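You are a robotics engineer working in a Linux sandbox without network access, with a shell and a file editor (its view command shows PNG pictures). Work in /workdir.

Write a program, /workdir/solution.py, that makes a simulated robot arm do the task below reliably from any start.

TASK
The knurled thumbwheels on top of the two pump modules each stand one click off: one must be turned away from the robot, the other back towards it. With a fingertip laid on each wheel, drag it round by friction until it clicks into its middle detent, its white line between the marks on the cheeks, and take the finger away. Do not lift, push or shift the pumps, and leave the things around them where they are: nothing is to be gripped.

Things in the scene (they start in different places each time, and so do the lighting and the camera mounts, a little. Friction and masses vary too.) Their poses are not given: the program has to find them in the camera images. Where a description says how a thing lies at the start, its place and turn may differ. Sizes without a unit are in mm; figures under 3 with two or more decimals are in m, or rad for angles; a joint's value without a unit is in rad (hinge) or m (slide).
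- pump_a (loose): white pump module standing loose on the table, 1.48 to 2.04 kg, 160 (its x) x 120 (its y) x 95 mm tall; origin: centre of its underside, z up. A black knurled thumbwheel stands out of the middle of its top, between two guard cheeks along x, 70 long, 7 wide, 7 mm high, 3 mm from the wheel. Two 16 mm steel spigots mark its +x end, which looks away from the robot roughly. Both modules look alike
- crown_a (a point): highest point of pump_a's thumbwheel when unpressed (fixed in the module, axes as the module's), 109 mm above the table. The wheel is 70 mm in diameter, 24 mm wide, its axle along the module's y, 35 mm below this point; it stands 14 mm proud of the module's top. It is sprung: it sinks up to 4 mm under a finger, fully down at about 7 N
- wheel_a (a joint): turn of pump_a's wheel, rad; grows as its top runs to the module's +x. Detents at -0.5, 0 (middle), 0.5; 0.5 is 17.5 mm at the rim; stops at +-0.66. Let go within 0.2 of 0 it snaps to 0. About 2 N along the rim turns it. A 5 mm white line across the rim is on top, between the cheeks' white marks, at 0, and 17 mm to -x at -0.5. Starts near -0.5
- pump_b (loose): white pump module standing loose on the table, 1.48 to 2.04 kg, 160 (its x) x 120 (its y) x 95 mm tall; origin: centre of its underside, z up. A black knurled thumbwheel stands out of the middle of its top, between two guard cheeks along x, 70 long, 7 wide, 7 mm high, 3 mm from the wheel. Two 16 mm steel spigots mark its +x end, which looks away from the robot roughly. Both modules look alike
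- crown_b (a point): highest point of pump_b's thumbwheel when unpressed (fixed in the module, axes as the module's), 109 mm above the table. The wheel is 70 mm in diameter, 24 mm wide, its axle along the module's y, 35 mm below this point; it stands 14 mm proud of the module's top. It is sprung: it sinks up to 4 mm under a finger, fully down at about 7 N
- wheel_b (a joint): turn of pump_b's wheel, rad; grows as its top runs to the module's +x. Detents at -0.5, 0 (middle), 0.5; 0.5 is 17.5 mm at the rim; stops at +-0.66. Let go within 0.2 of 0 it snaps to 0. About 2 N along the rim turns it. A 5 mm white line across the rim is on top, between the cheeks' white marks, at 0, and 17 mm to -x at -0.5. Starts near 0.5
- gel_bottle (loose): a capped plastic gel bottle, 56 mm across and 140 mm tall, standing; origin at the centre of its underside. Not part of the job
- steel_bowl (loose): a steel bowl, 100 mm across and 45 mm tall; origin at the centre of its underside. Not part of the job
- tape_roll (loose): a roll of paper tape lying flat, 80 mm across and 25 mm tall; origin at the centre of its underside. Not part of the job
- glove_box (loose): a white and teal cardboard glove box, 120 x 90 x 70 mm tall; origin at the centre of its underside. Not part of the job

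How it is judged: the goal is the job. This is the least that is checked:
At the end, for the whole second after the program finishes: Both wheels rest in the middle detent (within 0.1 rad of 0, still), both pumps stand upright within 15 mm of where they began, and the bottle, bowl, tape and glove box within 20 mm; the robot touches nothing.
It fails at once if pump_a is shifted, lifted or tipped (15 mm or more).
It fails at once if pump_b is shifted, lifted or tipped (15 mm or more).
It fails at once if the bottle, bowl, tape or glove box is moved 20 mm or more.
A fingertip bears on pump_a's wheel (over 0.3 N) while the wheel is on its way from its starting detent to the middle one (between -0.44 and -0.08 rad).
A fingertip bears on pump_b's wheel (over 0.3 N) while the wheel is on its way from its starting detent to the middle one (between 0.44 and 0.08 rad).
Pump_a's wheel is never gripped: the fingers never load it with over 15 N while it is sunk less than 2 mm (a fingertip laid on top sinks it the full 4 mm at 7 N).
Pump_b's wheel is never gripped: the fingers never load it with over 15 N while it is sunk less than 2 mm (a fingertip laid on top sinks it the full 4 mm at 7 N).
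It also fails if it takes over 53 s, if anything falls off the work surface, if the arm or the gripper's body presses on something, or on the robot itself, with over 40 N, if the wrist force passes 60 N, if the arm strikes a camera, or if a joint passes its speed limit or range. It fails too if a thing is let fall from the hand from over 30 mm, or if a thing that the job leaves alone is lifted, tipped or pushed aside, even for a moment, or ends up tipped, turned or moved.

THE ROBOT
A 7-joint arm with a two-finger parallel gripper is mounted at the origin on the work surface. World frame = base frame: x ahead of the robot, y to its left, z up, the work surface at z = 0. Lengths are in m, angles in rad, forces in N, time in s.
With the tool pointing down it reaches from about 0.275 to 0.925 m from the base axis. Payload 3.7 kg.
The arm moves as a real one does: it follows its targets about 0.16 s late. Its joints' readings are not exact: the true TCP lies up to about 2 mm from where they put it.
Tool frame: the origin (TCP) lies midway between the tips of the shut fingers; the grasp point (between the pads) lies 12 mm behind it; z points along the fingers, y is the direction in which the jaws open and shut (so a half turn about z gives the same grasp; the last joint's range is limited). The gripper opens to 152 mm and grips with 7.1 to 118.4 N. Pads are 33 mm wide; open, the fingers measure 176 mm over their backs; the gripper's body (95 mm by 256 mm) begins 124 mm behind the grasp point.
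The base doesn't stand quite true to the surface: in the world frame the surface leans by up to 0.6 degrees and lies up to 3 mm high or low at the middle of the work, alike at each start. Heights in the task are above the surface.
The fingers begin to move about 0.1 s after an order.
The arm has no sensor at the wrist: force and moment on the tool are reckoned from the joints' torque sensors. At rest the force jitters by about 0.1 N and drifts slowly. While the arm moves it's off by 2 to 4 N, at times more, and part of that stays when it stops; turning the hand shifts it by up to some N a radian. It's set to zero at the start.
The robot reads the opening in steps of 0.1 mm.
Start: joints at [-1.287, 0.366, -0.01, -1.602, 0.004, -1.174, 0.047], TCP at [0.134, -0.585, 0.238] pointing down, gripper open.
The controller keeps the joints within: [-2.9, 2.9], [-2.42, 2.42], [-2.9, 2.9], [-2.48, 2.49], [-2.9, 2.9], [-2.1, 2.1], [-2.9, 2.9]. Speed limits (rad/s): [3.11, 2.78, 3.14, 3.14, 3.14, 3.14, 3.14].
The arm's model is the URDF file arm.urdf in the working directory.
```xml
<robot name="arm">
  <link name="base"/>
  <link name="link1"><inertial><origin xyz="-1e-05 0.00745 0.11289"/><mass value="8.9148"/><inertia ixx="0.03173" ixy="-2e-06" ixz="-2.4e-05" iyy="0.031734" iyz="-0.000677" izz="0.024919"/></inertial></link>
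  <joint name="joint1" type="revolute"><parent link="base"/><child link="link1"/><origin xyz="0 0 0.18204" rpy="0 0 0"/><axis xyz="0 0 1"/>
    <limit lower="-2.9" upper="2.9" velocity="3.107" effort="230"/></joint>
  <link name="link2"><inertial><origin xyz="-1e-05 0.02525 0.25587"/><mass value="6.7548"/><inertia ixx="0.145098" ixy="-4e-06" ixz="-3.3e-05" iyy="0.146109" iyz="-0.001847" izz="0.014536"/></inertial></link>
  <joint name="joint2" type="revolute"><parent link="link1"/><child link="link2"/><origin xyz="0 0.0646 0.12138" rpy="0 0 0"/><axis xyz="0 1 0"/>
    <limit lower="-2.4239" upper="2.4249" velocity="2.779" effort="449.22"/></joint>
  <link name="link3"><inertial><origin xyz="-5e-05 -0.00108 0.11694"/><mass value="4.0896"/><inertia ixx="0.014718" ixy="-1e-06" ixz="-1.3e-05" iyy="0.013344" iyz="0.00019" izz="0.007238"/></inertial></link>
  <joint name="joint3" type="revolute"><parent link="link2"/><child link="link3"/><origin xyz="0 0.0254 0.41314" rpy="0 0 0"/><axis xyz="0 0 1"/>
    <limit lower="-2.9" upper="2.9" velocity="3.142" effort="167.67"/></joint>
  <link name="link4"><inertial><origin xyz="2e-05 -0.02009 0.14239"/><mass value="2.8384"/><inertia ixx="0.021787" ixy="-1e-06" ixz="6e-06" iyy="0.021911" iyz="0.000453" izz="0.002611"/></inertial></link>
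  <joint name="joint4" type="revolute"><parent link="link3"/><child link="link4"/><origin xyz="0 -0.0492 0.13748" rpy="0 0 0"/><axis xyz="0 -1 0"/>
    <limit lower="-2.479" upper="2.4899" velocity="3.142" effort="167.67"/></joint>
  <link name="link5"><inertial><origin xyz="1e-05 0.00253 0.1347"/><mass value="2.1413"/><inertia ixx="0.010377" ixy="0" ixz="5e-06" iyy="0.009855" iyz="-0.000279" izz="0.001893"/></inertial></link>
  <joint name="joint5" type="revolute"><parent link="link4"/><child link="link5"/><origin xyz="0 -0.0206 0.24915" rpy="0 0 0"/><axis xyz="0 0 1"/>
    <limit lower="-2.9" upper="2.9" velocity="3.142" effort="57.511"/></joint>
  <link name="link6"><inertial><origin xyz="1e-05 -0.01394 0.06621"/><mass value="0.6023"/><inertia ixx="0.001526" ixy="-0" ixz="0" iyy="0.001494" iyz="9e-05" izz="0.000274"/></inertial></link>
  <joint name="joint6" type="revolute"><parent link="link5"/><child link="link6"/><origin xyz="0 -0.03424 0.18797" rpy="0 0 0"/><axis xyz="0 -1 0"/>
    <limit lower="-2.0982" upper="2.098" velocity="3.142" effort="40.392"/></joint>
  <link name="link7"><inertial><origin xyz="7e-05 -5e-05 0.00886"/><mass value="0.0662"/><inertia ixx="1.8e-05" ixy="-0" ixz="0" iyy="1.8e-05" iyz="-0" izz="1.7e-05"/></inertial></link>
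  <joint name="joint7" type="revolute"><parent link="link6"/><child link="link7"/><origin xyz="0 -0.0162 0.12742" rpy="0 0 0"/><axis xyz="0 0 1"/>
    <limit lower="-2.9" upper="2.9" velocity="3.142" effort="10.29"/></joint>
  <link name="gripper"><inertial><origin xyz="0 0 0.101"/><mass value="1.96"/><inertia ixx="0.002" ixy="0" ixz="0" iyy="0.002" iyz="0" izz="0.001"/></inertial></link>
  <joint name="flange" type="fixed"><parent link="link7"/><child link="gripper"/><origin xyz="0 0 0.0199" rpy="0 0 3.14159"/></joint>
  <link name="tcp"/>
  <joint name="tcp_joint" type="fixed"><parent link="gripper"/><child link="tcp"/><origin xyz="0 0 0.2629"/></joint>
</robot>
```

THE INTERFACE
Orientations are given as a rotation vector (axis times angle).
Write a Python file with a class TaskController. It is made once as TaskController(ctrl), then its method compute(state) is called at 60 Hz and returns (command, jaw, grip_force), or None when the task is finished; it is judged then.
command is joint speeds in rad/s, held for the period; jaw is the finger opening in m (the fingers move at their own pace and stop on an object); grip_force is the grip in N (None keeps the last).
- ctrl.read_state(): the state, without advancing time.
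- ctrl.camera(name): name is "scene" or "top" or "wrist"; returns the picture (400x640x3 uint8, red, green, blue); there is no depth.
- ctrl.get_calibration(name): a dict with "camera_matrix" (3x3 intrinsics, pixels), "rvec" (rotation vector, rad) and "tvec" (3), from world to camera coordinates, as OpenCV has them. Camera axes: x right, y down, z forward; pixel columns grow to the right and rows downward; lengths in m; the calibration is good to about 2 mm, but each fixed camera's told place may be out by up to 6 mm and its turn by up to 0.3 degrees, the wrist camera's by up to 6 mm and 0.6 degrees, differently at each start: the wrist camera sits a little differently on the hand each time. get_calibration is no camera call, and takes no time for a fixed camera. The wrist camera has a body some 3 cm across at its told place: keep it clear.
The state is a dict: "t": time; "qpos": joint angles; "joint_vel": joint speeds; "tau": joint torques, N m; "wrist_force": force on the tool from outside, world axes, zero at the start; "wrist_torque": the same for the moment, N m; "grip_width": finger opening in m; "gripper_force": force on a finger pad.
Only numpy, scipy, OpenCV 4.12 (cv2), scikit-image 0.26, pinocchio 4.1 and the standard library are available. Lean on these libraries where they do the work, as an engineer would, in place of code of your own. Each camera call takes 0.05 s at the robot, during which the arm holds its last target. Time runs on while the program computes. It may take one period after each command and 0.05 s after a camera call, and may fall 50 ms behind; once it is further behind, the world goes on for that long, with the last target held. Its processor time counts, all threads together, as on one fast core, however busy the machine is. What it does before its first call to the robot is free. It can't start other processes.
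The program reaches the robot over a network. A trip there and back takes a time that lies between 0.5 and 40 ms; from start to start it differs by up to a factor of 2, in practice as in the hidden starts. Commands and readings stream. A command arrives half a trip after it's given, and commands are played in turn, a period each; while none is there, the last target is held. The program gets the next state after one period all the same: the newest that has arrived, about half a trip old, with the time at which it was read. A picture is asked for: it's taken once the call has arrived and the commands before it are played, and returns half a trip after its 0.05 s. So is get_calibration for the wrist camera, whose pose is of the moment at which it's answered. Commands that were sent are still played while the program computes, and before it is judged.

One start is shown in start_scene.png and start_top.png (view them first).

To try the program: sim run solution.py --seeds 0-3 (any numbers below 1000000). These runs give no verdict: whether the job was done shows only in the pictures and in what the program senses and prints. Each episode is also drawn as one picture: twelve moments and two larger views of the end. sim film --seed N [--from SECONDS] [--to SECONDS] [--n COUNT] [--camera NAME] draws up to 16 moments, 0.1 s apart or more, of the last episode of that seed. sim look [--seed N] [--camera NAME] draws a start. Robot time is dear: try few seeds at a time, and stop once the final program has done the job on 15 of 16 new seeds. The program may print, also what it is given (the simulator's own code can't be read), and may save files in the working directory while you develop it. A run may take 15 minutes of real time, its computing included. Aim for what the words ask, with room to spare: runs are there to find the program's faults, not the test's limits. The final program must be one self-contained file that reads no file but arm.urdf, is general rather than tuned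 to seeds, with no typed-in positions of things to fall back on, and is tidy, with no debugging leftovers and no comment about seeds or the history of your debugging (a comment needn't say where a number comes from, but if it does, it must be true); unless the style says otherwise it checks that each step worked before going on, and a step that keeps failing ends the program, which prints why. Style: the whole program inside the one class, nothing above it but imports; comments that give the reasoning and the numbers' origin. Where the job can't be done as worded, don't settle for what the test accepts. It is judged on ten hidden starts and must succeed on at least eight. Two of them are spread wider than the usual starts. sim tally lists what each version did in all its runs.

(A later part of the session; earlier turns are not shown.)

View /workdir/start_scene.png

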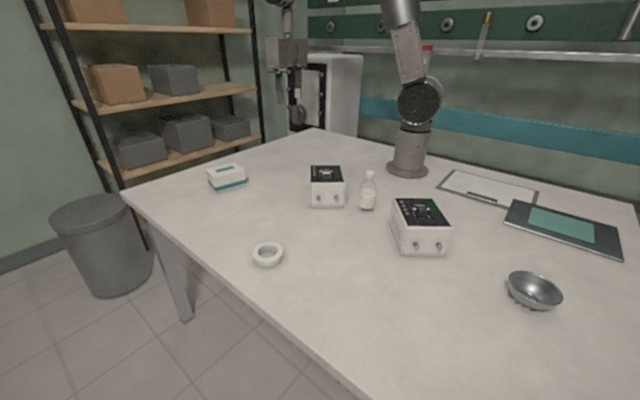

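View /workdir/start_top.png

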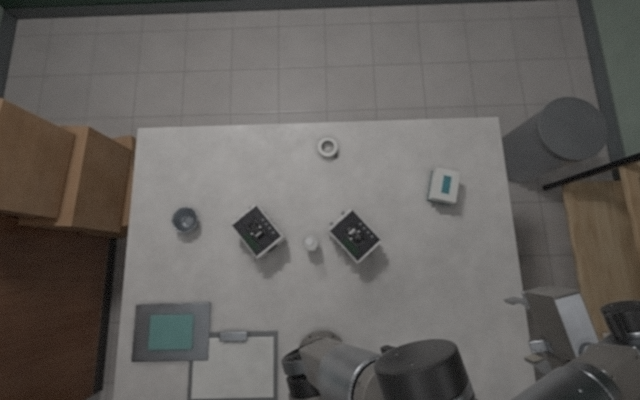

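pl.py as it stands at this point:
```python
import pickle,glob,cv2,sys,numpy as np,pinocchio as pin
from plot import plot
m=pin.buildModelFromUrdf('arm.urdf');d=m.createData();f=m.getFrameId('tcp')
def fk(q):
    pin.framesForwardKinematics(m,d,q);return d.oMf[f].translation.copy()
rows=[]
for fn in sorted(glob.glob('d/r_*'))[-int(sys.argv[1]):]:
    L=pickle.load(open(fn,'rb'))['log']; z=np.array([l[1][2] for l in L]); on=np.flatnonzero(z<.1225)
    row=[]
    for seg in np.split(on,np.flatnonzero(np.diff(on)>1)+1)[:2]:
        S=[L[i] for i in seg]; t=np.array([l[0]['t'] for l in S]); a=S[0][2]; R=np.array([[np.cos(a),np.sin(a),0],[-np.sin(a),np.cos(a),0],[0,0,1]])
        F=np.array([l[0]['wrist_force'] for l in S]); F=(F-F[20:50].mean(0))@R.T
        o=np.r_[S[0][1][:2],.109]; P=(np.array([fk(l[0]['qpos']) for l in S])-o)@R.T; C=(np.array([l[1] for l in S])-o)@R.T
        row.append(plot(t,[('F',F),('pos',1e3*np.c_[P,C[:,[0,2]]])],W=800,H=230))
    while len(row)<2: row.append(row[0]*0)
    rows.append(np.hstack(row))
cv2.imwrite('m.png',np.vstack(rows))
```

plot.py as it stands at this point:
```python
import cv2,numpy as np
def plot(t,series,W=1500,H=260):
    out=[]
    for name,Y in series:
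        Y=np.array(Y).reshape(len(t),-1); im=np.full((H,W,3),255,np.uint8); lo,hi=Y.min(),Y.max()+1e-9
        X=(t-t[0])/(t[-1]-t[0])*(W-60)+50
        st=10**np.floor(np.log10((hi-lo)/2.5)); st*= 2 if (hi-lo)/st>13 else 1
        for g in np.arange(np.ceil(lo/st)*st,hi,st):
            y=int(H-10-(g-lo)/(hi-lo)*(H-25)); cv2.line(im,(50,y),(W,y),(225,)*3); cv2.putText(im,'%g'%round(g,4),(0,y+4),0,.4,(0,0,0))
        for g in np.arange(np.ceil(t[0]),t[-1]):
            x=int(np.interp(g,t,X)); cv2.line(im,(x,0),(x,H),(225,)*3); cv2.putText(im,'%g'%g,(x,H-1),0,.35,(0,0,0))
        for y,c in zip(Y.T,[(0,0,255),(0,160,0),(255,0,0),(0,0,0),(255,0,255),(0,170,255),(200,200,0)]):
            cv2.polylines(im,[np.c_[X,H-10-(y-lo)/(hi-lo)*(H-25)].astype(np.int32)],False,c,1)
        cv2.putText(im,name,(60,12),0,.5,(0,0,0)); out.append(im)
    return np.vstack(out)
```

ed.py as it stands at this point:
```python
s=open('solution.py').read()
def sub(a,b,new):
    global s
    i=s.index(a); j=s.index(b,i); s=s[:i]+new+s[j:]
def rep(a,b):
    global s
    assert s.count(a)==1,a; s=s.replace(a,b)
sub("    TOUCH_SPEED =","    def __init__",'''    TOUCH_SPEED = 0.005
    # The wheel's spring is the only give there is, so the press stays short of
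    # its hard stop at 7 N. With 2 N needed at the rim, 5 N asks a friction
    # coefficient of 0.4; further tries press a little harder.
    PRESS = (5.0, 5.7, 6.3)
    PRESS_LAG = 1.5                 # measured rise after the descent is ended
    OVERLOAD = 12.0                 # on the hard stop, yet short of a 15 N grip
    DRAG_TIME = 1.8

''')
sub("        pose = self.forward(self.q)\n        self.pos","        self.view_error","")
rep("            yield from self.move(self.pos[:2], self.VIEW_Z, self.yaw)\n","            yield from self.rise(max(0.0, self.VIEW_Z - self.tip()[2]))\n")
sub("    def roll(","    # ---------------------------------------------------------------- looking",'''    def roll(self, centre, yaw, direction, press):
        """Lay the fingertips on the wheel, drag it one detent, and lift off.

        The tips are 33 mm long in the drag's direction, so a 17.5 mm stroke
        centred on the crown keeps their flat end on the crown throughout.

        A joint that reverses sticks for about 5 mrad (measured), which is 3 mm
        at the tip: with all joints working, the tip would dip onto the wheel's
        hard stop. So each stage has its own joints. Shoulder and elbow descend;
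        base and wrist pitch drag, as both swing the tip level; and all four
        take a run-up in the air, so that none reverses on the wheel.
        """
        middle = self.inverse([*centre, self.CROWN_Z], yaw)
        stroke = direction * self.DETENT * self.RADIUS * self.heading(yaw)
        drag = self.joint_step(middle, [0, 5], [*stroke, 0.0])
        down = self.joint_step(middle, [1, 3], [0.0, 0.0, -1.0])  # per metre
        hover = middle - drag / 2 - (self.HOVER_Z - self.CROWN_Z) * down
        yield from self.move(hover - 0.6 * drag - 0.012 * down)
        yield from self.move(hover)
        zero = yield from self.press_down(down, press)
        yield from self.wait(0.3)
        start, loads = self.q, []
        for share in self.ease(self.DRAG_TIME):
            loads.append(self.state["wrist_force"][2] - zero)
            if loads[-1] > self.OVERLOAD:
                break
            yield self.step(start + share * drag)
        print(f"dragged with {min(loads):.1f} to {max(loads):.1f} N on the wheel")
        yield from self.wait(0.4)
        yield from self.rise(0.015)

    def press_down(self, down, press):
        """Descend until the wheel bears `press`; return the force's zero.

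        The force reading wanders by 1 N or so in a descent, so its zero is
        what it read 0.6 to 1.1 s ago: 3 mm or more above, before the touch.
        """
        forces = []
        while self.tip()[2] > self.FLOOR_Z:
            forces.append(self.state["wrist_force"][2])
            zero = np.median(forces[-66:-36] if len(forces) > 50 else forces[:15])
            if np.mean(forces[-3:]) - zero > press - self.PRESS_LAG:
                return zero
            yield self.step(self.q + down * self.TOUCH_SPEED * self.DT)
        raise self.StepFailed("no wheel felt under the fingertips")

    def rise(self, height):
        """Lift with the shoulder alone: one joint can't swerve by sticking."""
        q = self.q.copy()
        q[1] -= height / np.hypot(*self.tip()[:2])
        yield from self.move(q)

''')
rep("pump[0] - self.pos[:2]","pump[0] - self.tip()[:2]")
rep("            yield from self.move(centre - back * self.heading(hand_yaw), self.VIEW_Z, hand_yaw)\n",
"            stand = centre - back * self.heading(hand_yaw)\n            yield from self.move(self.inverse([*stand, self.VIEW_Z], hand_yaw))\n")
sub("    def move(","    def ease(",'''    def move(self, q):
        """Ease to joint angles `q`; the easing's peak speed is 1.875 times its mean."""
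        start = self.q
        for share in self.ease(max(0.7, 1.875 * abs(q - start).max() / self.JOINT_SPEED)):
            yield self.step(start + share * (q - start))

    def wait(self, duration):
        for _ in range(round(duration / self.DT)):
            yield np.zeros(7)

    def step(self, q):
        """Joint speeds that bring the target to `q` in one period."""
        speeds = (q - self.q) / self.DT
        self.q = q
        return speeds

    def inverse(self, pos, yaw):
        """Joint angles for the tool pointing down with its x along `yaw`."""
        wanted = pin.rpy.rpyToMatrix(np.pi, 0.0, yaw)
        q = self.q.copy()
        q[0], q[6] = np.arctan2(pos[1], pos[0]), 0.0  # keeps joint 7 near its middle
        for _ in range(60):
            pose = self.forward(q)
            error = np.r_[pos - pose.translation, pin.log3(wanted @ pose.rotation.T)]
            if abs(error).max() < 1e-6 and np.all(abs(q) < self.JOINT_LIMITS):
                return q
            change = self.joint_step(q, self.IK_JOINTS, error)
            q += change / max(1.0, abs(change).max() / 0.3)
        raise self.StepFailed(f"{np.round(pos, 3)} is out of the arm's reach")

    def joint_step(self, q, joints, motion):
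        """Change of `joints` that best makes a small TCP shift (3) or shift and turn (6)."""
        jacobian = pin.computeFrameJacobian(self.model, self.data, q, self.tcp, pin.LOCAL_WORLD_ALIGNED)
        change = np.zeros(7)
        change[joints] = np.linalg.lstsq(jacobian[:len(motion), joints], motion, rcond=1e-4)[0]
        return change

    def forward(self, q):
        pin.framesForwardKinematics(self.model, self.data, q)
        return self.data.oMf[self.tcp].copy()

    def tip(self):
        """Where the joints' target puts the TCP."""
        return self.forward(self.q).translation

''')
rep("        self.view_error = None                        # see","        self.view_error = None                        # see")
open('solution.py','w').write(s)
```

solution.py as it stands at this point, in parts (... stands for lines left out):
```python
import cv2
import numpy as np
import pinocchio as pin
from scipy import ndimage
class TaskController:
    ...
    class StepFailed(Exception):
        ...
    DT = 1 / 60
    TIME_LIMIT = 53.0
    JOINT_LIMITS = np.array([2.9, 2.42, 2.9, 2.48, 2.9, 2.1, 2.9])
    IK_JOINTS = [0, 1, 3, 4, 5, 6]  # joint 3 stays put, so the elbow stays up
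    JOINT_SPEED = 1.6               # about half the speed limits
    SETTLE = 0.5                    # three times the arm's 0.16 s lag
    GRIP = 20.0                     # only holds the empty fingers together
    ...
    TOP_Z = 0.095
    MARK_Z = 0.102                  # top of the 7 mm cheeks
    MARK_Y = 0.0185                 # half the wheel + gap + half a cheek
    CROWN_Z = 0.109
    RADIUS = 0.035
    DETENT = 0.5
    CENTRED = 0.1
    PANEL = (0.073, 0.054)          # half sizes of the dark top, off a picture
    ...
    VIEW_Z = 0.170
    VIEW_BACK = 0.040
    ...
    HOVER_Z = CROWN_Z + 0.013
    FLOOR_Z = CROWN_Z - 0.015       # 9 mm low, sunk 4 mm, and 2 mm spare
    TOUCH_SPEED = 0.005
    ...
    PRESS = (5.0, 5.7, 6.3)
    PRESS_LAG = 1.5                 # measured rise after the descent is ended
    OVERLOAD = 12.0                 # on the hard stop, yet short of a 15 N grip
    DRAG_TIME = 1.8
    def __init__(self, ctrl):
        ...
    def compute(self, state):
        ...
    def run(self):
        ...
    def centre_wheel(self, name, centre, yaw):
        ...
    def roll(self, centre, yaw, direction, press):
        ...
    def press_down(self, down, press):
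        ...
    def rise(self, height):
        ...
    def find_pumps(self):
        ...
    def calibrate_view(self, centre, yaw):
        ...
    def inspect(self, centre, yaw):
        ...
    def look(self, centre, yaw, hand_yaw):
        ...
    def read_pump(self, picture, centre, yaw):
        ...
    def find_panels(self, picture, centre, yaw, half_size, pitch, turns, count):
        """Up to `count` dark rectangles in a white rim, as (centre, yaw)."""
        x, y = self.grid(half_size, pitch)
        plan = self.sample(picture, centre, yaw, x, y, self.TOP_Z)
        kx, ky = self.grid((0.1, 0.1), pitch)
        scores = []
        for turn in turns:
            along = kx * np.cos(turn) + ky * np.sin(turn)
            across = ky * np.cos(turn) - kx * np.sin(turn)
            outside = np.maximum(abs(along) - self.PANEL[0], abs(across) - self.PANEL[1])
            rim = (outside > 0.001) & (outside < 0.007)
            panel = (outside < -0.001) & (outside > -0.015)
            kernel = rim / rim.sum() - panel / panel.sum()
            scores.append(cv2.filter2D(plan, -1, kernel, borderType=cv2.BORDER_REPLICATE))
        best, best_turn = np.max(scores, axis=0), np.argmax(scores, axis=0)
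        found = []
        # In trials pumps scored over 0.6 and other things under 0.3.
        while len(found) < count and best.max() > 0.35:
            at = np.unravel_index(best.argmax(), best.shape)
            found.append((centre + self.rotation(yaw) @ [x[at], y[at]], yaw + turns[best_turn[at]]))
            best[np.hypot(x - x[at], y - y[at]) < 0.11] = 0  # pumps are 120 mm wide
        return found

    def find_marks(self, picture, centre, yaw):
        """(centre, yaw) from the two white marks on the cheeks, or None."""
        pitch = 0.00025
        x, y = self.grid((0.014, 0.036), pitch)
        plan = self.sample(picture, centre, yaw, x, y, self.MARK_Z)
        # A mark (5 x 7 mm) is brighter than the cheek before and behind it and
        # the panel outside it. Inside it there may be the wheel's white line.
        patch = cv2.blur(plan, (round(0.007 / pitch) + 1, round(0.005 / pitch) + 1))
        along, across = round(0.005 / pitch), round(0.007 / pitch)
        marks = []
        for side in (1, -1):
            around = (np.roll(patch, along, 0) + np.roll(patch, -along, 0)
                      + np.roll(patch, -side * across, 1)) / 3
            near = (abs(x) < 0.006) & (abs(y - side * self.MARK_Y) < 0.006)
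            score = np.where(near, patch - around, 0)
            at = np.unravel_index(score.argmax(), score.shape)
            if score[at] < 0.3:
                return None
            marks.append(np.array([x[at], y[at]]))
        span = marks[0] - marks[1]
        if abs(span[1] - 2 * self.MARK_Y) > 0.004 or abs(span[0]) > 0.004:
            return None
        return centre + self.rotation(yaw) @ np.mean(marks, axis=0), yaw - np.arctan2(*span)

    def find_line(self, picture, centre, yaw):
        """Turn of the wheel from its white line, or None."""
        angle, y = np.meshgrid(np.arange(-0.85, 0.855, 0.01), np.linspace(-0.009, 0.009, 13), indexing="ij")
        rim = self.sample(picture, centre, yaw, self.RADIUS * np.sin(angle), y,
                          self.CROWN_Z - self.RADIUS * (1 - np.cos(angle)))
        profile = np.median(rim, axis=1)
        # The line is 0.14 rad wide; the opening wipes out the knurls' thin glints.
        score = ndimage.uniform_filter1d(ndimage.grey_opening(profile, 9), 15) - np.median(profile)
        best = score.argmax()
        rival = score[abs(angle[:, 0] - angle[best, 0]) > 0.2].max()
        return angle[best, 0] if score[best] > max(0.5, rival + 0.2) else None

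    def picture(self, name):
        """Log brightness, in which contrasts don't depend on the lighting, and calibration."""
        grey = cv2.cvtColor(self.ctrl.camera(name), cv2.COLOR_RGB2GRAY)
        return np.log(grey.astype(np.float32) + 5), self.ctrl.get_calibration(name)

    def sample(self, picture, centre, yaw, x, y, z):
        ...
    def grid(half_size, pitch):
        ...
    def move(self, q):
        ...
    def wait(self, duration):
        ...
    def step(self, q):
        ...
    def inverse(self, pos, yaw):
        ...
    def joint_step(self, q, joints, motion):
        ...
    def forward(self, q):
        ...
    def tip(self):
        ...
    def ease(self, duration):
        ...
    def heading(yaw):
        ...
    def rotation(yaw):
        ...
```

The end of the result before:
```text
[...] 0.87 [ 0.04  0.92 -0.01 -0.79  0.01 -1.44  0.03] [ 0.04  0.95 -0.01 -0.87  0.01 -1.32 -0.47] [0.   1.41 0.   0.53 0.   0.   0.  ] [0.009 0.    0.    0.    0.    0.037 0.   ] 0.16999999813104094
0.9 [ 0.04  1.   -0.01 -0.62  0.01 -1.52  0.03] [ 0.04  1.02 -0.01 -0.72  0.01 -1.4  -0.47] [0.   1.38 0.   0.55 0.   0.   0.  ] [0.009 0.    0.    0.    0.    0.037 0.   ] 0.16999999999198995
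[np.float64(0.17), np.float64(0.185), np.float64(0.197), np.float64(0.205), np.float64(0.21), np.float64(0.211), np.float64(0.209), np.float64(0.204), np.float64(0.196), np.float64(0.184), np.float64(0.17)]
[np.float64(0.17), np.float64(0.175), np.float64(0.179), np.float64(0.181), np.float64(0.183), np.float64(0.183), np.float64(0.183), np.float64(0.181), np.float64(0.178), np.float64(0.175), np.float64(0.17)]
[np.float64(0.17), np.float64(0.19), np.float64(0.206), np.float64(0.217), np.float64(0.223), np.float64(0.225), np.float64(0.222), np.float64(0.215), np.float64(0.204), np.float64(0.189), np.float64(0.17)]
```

```bash
cd /workdir; cat solution.py tail.py > dev.py; sim run dev.py --seeds 0-2; python pl.py 3
```

View /workdir/m.png

```text
seed 0: ran (26.6 s, 0.15 s of it while the program computed)
  peaks (forces smoothed over 0.04 s; joint_speed as a share of its limit): {'wrist_N': 6.89, 'joint_speed': 0.5}
  printed:
    wrist camera error [-5.  -0.7] mm
    pump 1: at [ 0.629  -0.1816], yaw 0.17, wheel +0.49
    dragged with 3.1 to 5.8 N on the wheel
    pump 1: wheel +0.00, pump seen 0.0 mm from its start
    pump 2: at [0.5511 0.2931], yaw -0.08, wheel -0.50
    dragged with 3.7 to 5.4 N on the wheel
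    pump 2: wheel +0.00, pump seen 0.6 mm from its start
    done: both wheels seen in the middle detent
seed 1: ran (27.58 s, 0.08 s of it while the program computed)
  peaks (forces smoothed over 0.04 s; joint_speed as a share of its limit): {'wrist_N': 6.43, 'joint_speed': 0.5}
  printed:
    wrist camera error [-3.9  3.9] mm
    pump 1: at [ 0.4234 -0.1967], yaw 0.75, wheel -0.49
    dragged with 2.5 to 4.8 N on the wheel
    pump 1: wheel +0.00, pump seen 0.1 mm from its start
    pump 2: at [0.5666 0.3545], yaw -0.35, wheel +0.50
    dragged with 4.5 to 5.6 N on the wheel
    pump 2: wheel +0.00, pump seen 0.2 mm from its start
    done: both wheels seen in the middle detent
seed 2: ran (26.74 s, 0.08 s of it while the program computed)
  peaks (forces smoothed over 0.04 s; joint_speed as a share of its limit): {'wrist_N': 7.43, 'joint_speed': 0.5}
  printed:
    wrist camera error [-5.2 -2.3] mm
    pump 1: at [ 0.5933 -0.1184], yaw -0.26, wheel +0.49
    dragged with 4.7 to 6.3 N on the wheel
    pump 1: wheel +0.01, pump seen 0.5 mm from its start
    pump 2: at [0.4872 0.2062], yaw -0.40, wheel -0.50
    dragged with 4.3 to 5.9 N on the wheel
    pump 2: wheel +0.00, pump seen 0.2 mm from its start
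    done: both wheels seen in the middle detent
seed 0 drawn, picture: /workdir/pics/film_9_0.png
seed 1 drawn, picture: /workdir/pics/film_9_1.png
seed 2 drawn, picture: /workdir/pics/film_9_2.png
3 run
```

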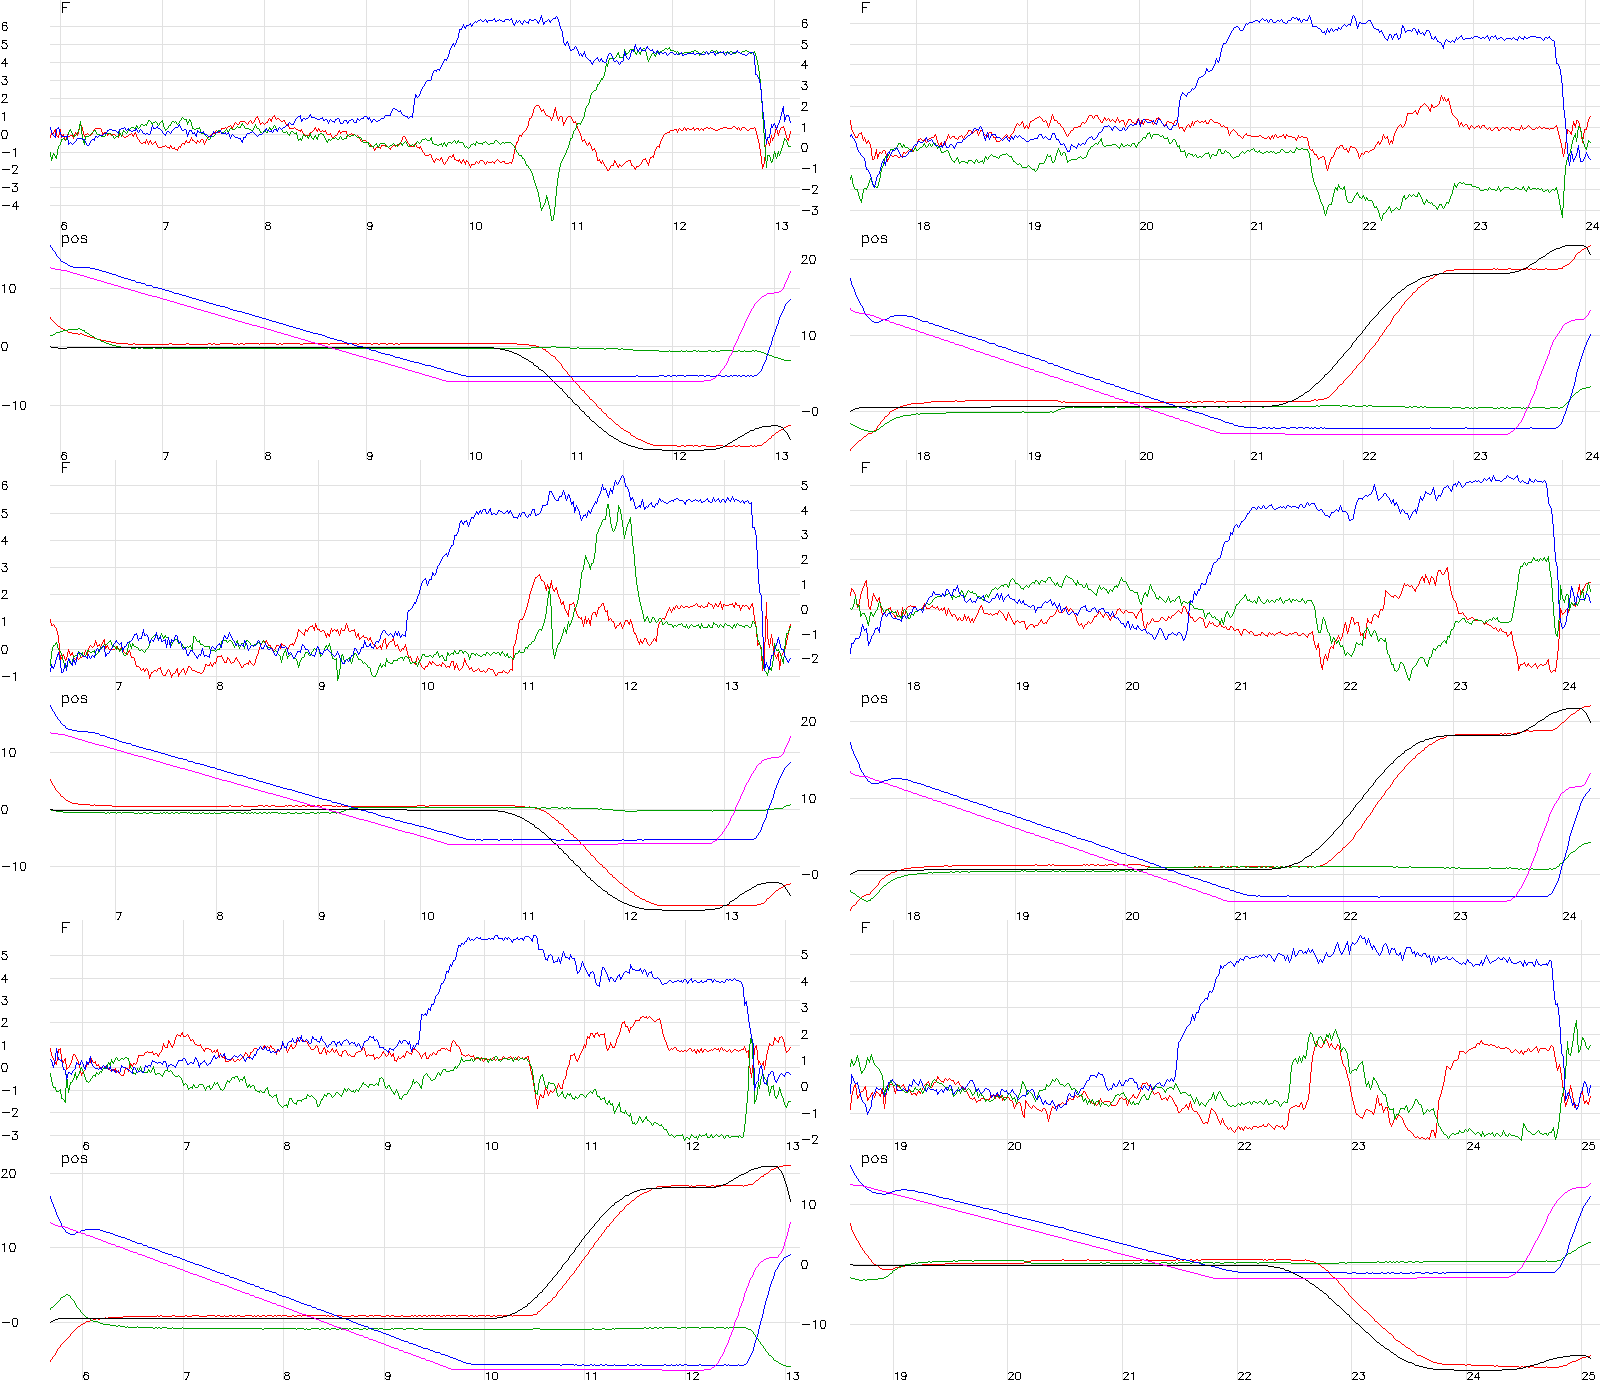

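View /workdir/pics/film_9_1.png

```bash
cd /workdir; sim run dev.py --seeds 3-7 | grep -v drawn; cat > marg.py <<'E'
import pickle,glob,cv2,numpy as np,re
src=open('solution.py').read()
src=src.replace("        found = []\n","        found = []; self.M.append(best.max())\n")
src=src.replace("        return found\n","        if count==2: self.M+=[b2,best.max()]\n        return found\n").replace("            at = np.unravel_index(best.argmax(), best.shape)\n","            at = np.unravel_index(best.argmax(), best.shape); b2=best.max()\n")
src=src.replace("            if score[at] <","            self.M.append(score[at])\n            if score[at] <").replace("        if abs(span[1]","        self.M+=list(span*1e3)\n        if abs(span[1]").replace("        return angle[best","        self.M+=[score[best],rival]\n        return angle[best")
exec(src); s=TaskController.__new__(TaskController); s.tip=lambda:np.zeros(3)
P=lambda p:(np.log(p[1].astype(np.float32)+5),p[2]); T=[]
np.set_printoptions(suppress=True,linewidth=150)
for f in sorted(glob.glob('d/r_*'))[2:]:
    D=pickle.load(open(f,'rb')); s.picture=lambda n:P(D['pics'][0]); s.M=[]; s.find_pumps(); print('top',np.round(s.M,2)); row=[]
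    for i,c,y,r in D['reads']:
        s.M=[]; r=s.read_pump(P(D['pics'][i]),c,y); print('   ',np.round(s.M,2),r and round(r[2],2))
        row.append(D['pics'][i][1][90:270,250:430])
    T.append(np.hstack(row[:5]))
cv2.imwrite('m.png',np.vstack(T))
E
python marg.py
```

View /workdir/m.png

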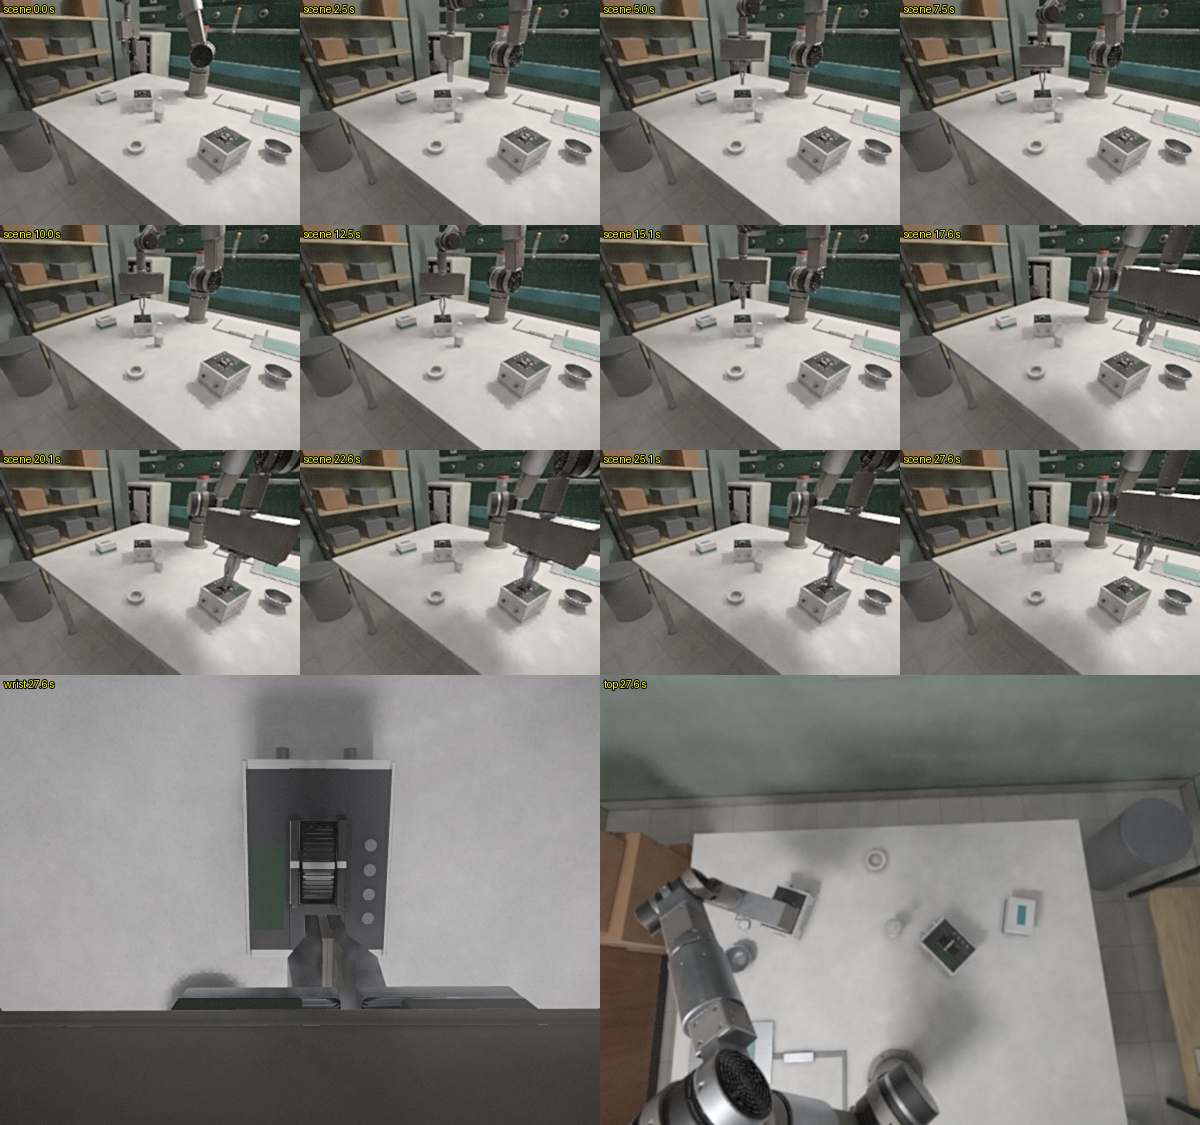

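```text
seed 3: ran (26.91 s, 0.08 s of it while the program computed)
  peaks (forces smoothed over 0.04 s; joint_speed as a share of its limit): {'wrist_N': 6.15, 'joint_speed': 0.5}
  printed:
    wrist camera error [-1.8  0.3] mm
    pump 1: at [ 0.5932 -0.2962], yaw 0.18, wheel -0.49
    dragged with 3.4 to 5.5 N on the wheel
    pump 1: wheel +0.00, pump seen 0.5 mm from its start
    pump 2: at [0.4404 0.2546], yaw -0.08, wheel +0.50
    dragged with 4.2 to 5.8 N on the wheel
    pump 2: wheel +0.00, pump seen 0.2 mm from its start
    done: both wheels seen in the middle detent
seed 4: ran (28.18 s, 0.12 s of it while the program computed)
  peaks (forces smoothed over 0.04 s; joint_speed as a share of its limit): {'wrist_N': 6.43, 'joint_speed': 0.5}
  printed:
    wrist camera error [0.1 0.4] mm
    pump 1: at [ 0.5705 -0.2859], yaw -0.11, wheel +0.49
    dragged with 3.5 to 5.1 N on the wheel
    pump 1: wheel +0.00, pump seen 0.6 mm from its start
    pump 2: at [0.5894 0.2614], yaw -0.45, wheel -0.49
    dragged with 2.9 to 4.9 N on the wheel
    pump 2: wheel +0.00, pump seen 0.5 mm from its start
    done: both wheels seen in the middle detent
seed 5: ran (27.77 s, 0.15 s of it while the program computed)
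  peaks (forces smoothed over 0.04 s; joint_speed as a share of its limit): {'wrist_N': 7.47, 'joint_speed': 0.5}
  printed:
    wrist camera error [ 3.4 -2. ] mm
    pump 1: at [ 0.4136 -0.2714], yaw -0.15, wheel -0.49
    dragged with 3.9 to 5.1 N on the wheel
    pump 1: wheel +0.00, pump seen 0.5 mm from its start
    pump 2: at [0.4551 0.2437], yaw -0.50, wheel +0.49
    dragged with 3.1 to 5.2 N on the wheel
    pump 2: wheel +0.00, pump seen 0.5 mm from its start
    done: both wheels seen in the middle detent
seed 6: ran (29.0 s, 0.08 s of it while the program computed)
  peaks (forces smoothed over 0.04 s; joint_speed as a share of its limit): {'wrist_N': 6.61, 'joint_speed': 0.5}
  printed:
    wrist camera error [-2.4 -2.1] mm
    pump 1: at [ 0.6058 -0.0968], yaw -0.19, wheel +0.51
    dragged with 3.3 to 4.9 N on the wheel
    pump 1: wheel +0.00, pump seen 0.1 mm from its start
    pump 2: at [0.5231 0.2985], yaw -0.03, wheel -0.51
    dragged with 3.6 to 5.8 N on the wheel
    pump 2: wheel +0.00, pump seen 0.4 mm from its start
    done: both wheels seen in the middle detent
seed 7: ran (26.87 s, 0.11 s of it while the program computed)
  peaks (forces smoothed over 0.04 s; joint_speed as a share of its limit): {'wrist_N': 7.04, 'joint_speed': 0.5}
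  printed:
    wrist camera error [-2.1  0.7] mm
    pump 1: at [ 0.4535 -0.3071], yaw -0.81, wheel -0.48
    dragged with 3.6 to 5.1 N on the wheel
    pump 1: wheel +0.00, pump seen 0.0 mm from its start
    pump 2: at [0.5993 0.1782], yaw 0.15, wheel +0.49
    dragged with 3.9 to 5.4 N on the wheel
    pump 2: wheel +0.00, pump seen 0.3 mm from its start
    done: both wheels seen in the middle detent
5 run
top [0.74 0.67 0.33]
    [ 0.78  0.95  0.99  0.25 37.25  1.13  0.09] 0.49
    [ 0.73  0.97  1.04  0.25 36.75  1.14  0.1 ] 0.49
    [ 0.77  1.02  1.02  0.   37.    1.24  0.18] 0.0
    [ 0.67  0.98  1.14 -0.25 37.25  1.19  0.11] -0.5
    [ 0.67  0.99  1.1   0.   37.    1.25  0.14] 0.0
top [0.81 0.65 0.52]
    [ 1.01  1.    1.36  0.   37.    1.16  0.06] 0.49
    [ 0.87  1.04  1.29  0.   36.75  1.18  0.06] 0.49
    [ 0.86  0.97  1.21  0.   37.    1.22  0.09] 0.01
    [ 0.79  1.04  1.26  1.75 37.    1.12  0.06] -0.5
    [ 0.82  1.02  1.27  0.   37.    1.28  0.1 ] 0.0
top [0.77 0.67 0.32]
    [ 0.66  0.82  0.71  1.5  36.75  0.97  0.05] -0.49
    [ 0.58  0.8   0.9   1.25 36.75  0.93  0.11] -0.49
    [ 0.59  0.82  0.83  0.   37.25  1.08  0.13] 0.0
    [ 0.62  0.76  0.83  0.   37.25  0.59  0.32] 0.5
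    [ 0.62  0.81  0.85  0.   37.5   0.68  0.47] 0.0
top [0.76 0.63 0.4 ]
    [ 0.79  1.03  1.14  0.   37.    0.98  0.1 ] -0.49
    [ 0.74  1.05  1.21 -0.25 37.    0.94  0.09] -0.49
    [ 0.75  1.02  1.22  0.25 37.    1.23  0.19] 0.0
    [ 0.72  1.03  1.06 -0.25 37.25  1.29  0.12] 0.5
    [ 0.69  1.07  1.09  0.25 37.25  1.26  0.16] 0.0
top [0.76 0.66 0.41]
    [ 0.85  0.97  1.01 -0.75 36.5   1.16  0.11] -0.48
    [ 0.75  0.98  1.09 -1.   36.25  1.19  0.08] -0.49
    [ 0.78  1.    1.08  0.   36.    1.24  0.08] 0.0
    [ 0.81  0.97  1.22 -1.   37.    1.09  0.18] 0.49
    [ 0.79  0.99  1.22  0.25 36.75  1.18  0.21] 0.0
top [0.64 0.57 0.32]
    [ 0.7   0.94  0.85  0.5  36.25  0.76  0.29] 0.48
    [ 0.69  0.91  0.88  0.5  36.25  0.58  0.42] None
    [ 0.71  0.88  0.86  0.75 35.75  0.67  0.47] 0.49
    [ 0.67  0.91  0.9  -0.25 36.25  0.87  0.6 ] 0.0
    [ 0.65  1.01  0.91  0.5  37.    1.04  0.12] -0.49
    [ 0.66  1.    0.9   0.   36.75  1.08  0.07] 0.0
top [0.55 0.52 0.27]
    [ 0.71  1.    0.95  0.75 37.25  0.74  0.53] 0.49
    [ 0.64  0.99  0.98  0.75 37.    0.67  0.56] None
    [ 0.68  0.95  0.94  0.75 37.25  0.81  0.65] None
    [ 0.66  0.91  0.9   0.75 37.25  0.81  0.53] 0.51
    [ 0.62  0.98  0.98 -0.25 37.    0.97  0.56] 0.0
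    [ 0.63  1.    1.03  1.   37.75  1.22  0.59] -0.51
    [ 0.63  1.    1.    0.   38.    0.97  0.62] 0.0
top [0.75 0.62 0.35]
    [ 0.9   1.    1.34  0.75 37.5   1.09  0.06] -0.49
    [ 0.79  1.06  1.3   1.   36.75  1.06  0.12] -0.48
    [ 0.77  1.05  1.31 -0.25 37.    1.27  0.16] 0.0
    [ 0.76  1.06  1.13  0.75 37.25  1.24  0.54] 0.49
    [ 0.76  1.07  1.13 -0.25 37.25  1.06  0.69] 0.0
```

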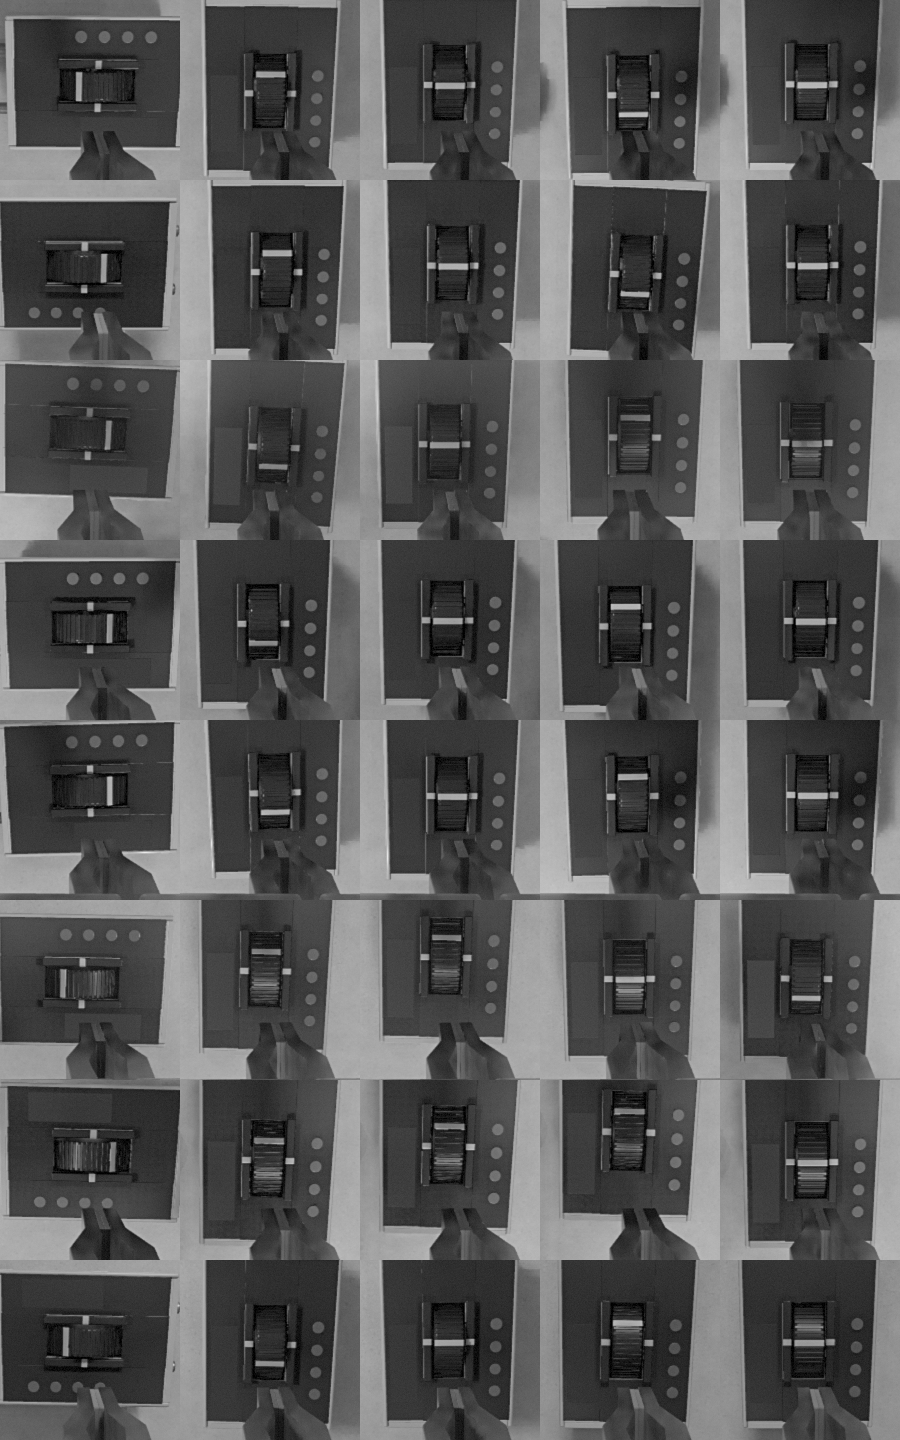

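```bash
cd /workdir; cat > g.py <<'E'
import pickle,glob,cv2,numpy as np
from plot import plot
from solution import TaskController as T
s=T.__new__(T); P=lambda p:(np.log(p[1].astype(np.float32)+5),p[2]); F=sorted(glob.glob('d/r_*'))[2:]; o=[]
for f in F:
    D=pickle.load(open(f,'rb')); print([np.round([*c,y],2) for c,y in s.find_panels(P(D['pics'][0]),np.array([.58,0]),0,(.4,.8),.004,np.radians(np.arange(-90,90,5)),4)])
for k,j in ((2,3),(2,4),(5,1),(5,3),(6,1),(6,2),(6,5),(7,3),(7,4)):
    D=pickle.load(open(F[k],'rb')); i,c,y,r=D['reads'][j]; p=P(D['pics'][i])
    m=s.find_marks(p,*s.find_panels(p,c,y,(.135,.135),.003,np.radians(np.arange(-12,13,2)),1)[0])
    a,yy=np.meshgrid(np.arange(-.85,.855,.01),np.linspace(-.024,.024,97),indexing='ij')
    rim=np.exp(s.sample(p,*m,.035*np.sin(a),yy,.109-.035*(1-np.cos(a))))-5
    pr=np.median(rim[:,30:67],1)
    o.append(np.hstack([cv2.cvtColor(cv2.resize(np.clip(rim.T*1.4,0,255).astype(np.uint8),(500,170)),8),plot(a[:,0],[('',pr)],W=700,H=170)]))
cv2.imwrite('m.png',np.vstack(o))
E
python g.py
```

View /workdir/m.png

```text
[array([ 0.64, -0.18,  0.17]), array([ 0.56,  0.3 , -0.09])]
[array([ 0.6 , -0.12, -0.26]), array([ 0.5 ,  0.21, -0.35]), array([0.46, 0.75, 0.  ]), array([0.62, 0.75, 0.  ])]
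[array([ 0.56,  0.36, -0.35]), array([ 0.42, -0.19,  0.79])]
[array([ 0.6 , -0.3 ,  0.17]), array([ 0.44,  0.25, -0.09]), array([0.42, 0.74, 0.  ])]
[array([ 0.41, -0.27, -0.17]), array([ 0.46,  0.24, -0.52]), array([0.76, 0.74, 0.  ])]
[array([ 0.59,  0.26, -0.44]), array([ 0.56, -0.29, -0.09])]
[array([0.52, 0.3 , 0.  ]), array([ 0.6 , -0.1 , -0.17])]
[array([ 0.46, -0.31, -0.79]), array([0.6 , 0.18, 0.17]), array([0.39, 0.74, 0.  ])]
```

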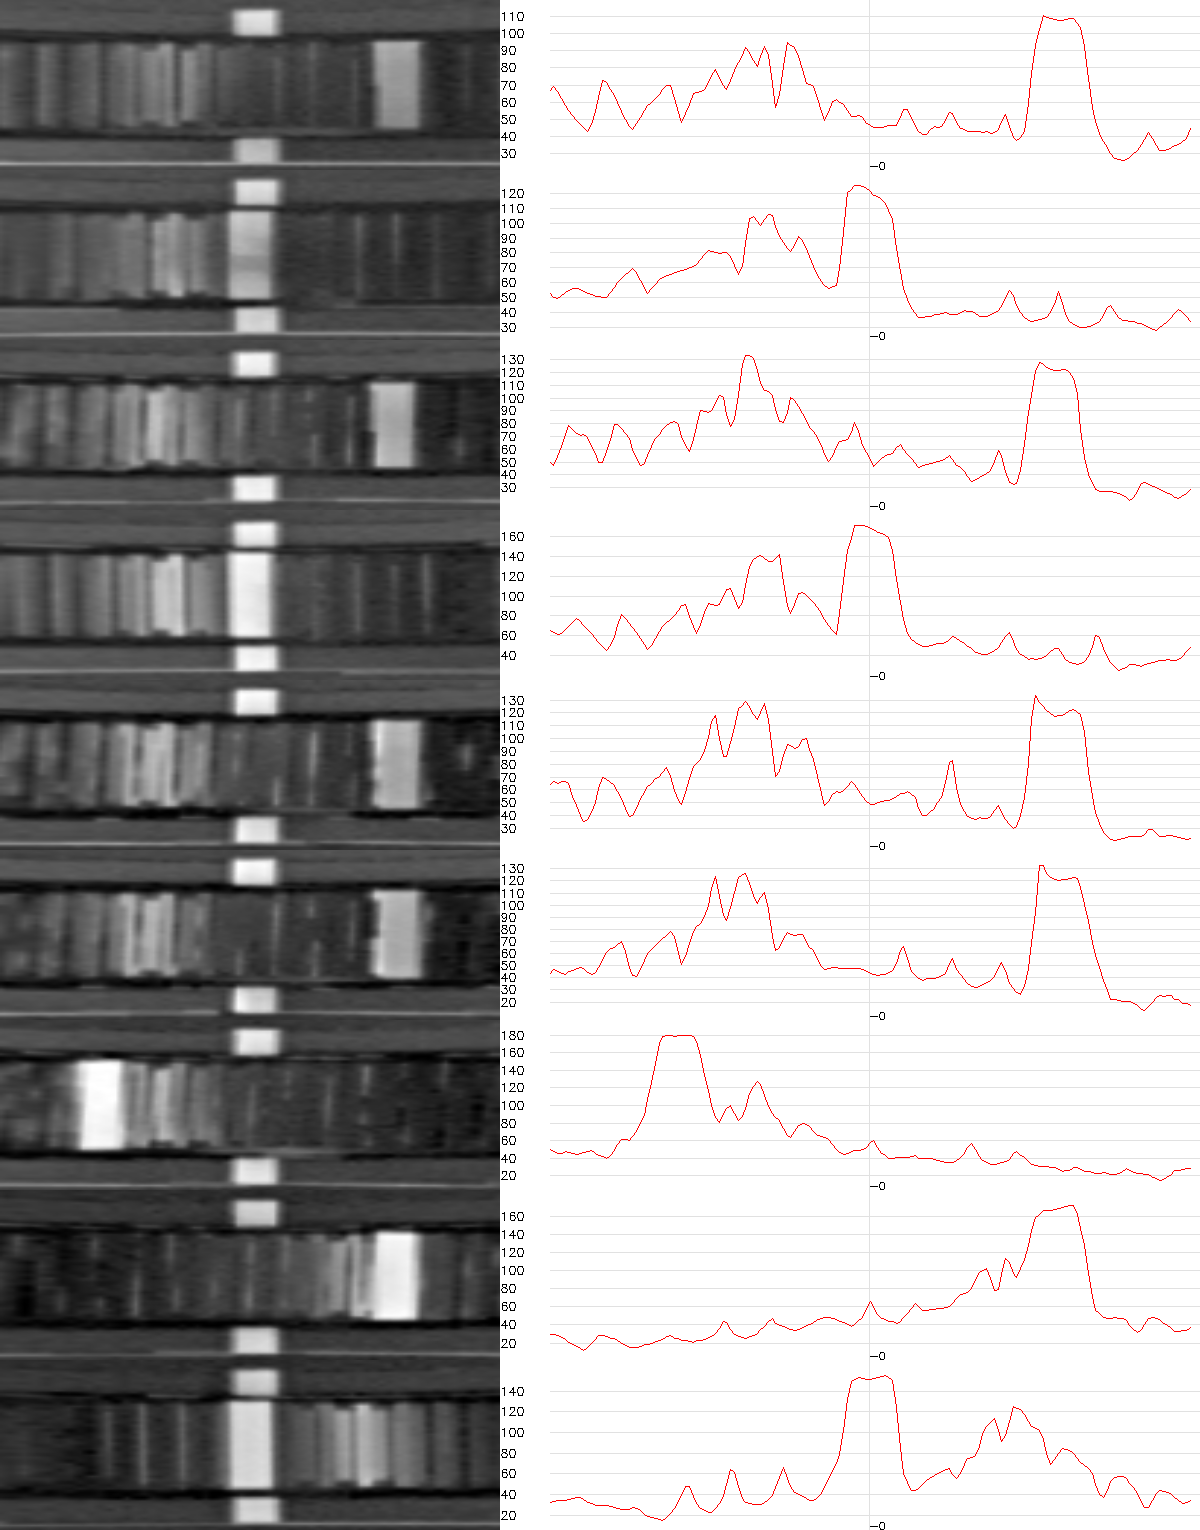

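```bash
cd /workdir; cat > ed2.py <<'E'
exec(open('ed.py').read().split('sub("    TOUCH')[0])
sub("            outside = np.maximum(","        best, best_turn",'''            past_end, past_side = abs(along) - self.PANEL[0], abs(across) - self.PANEL[1]
            contrasts = []
            for past, within in ((past_end, past_side < 0), (past_side, past_end < 0)):
                rim = within & (past > 0.001) & (past < 0.007)
                panel = within & (past < -0.001) & (past > -0.015)
                kernel = rim / rim.sum() - panel / panel.sum()
                contrasts.append(cv2.filter2D(plan, -1, kernel, borderType=cv2.BORDER_REPLICATE))
            # The weaker pair of edges counts: a dark strip of floor has only one pair.
            scores.append(np.minimum(*contrasts))
''')
sub("        profile = np.median(rim","    def picture(",'''        profile = np.exp(np.median(rim, axis=1))
        # Glare on the knurls can be as bright as the line, but it is streaky
        # and fades gradually. So compare the darkest point within the line's
        # 0.14 rad with the flanks just outside it.
        flanks = np.r_[np.ones(6), np.zeros(19), np.ones(6)] / 12
        score = ndimage.minimum_filter1d(profile, 9) - ndimage.correlate1d(profile, flanks)
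        score = ndimage.uniform_filter1d(score, 3) / profile.max()
        best = score.argmax()
        rival = score[abs(angle[:, 0] - angle[best, 0]) > 0.2].max()
        return angle[best, 0] if score[best] > max(0.25, 1.4 * rival) else None

''')
open('solution.py','w').write(s)
E
python ed2.py; time python marg.py
```

```text
top [0.67 0.57 0.25]
    [ 0.58  0.95  0.99  0.25 37.25  0.69  0.01] 0.49
    [ 0.7   0.97  1.04  0.25 36.75  0.67  0.04] 0.5
    [ 0.71  1.02  1.02  0.   37.    0.68  0.03] 0.0
    [ 0.6   0.98  1.14 -0.25 37.25  0.69  0.03] -0.5
    [ 0.6   0.99  1.1   0.   37.    0.69  0.03] 0.0
top [0.75 0.58 0.25]
    [ 0.9   1.    1.36  0.   37.    0.65  0.01] 0.49
    [ 0.75  1.03  1.3  -1.   36.75  0.68  0.03] 0.49
    [ 0.75  0.97  1.21  0.   37.    0.69  0.04] 0.01
    [ 0.73  1.04  1.26  0.25 37.    0.69  0.02] -0.49
    [ 0.74  1.02  1.27  0.   37.    0.69  0.01] 0.0
top [0.7  0.63 0.2 ]
    [ 0.51  0.82  0.71  1.5  36.75  0.61  0.01] -0.49
    [ 0.51  0.8   0.9   0.   37.    0.63  0.02] -0.49
    [ 0.55  0.82  0.83  0.   37.25  0.62  0.05] 0.0
    [ 0.59  0.76  0.83  0.   37.25  0.58  0.01] 0.51
    [ 0.57  0.81  0.85  0.   37.5   0.46  0.1 ] 0.0
top [0.69 0.54 0.19]
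    [ 0.65  1.03  1.14  0.   37.    0.64  0.03] -0.49
    [ 0.7   1.05  1.21 -0.25 37.    0.66  0.02] -0.49
    [ 0.67  1.02  1.23 -1.   37.    0.67  0.02] 0.0
    [ 0.69  1.03  1.06 -0.25 37.25  0.72  0.01] 0.51
    [ 0.64  1.07  1.09  0.25 37.25  0.68  0.02] 0.0
top [0.68 0.59 0.22]
    [ 0.69  0.97  1.01 -0.75 36.5   0.67  0.03] -0.49
    [ 0.67  0.98  1.09 -1.   36.25  0.71  0.01] -0.49
    [ 0.7   1.    1.08  0.   36.    0.69  0.02] 0.0
    [ 0.67  0.97  1.22 -1.   37.    0.72  0.03] 0.5
    [ 0.66  0.99  1.22  0.25 36.75  0.63  0.02] 0.0
top [0.56 0.5  0.15]
    [ 0.6   0.94  0.85  0.5  36.25  0.61  0.07] 0.48
    [ 0.54  0.91  0.88  0.5  36.25  0.6   0.07] 0.49
    [ 0.59  0.88  0.86  0.75 35.75  0.62  0.12] 0.5
    [ 0.52  0.91  0.9  -0.25 36.25  0.52  0.13] 0.0
    [ 0.6   1.01  0.91  0.5  37.    0.62  0.03] -0.49
    [ 0.57  1.    0.9   0.   36.75  0.63  0.02] 0.0
top [0.48 0.47 0.19]
    [ 0.51  1.    0.95  0.75 37.25  0.62  0.14] 0.5
    [ 0.59  0.99  0.98  0.75 37.    0.62  0.1 ] 0.51
    [ 0.6   0.95  0.94  0.75 37.25  0.62  0.12] 0.51
    [ 0.62  0.91  0.9   0.75 37.25  0.66  0.21] 0.51
    [ 0.6   0.98  0.98 -0.25 37.    0.56  0.13] 0.01
    [ 0.6   1.    1.03  1.   37.75  0.51  0.01] -0.51
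    [ 0.6   1.    1.    0.   38.    0.61  0.13] 0.01
top [0.69 0.53 0.19]
    [ 0.75  1.    1.34  0.75 37.5   0.68  0.02] -0.49
    [ 0.69  1.05  1.31 -0.5  37.    0.7   0.02] -0.49
    [ 0.7   1.05  1.31 -0.25 37.    0.68  0.01] 0.01
    [ 0.67  1.06  1.13  0.75 37.25  0.49  0.01] 0.5
    [ 0.68  1.07  1.13 -0.25 37.25  0.64  0.12] 0.0

real	0m5.626s
user	0m5.987s
sys	0m0.340s
```

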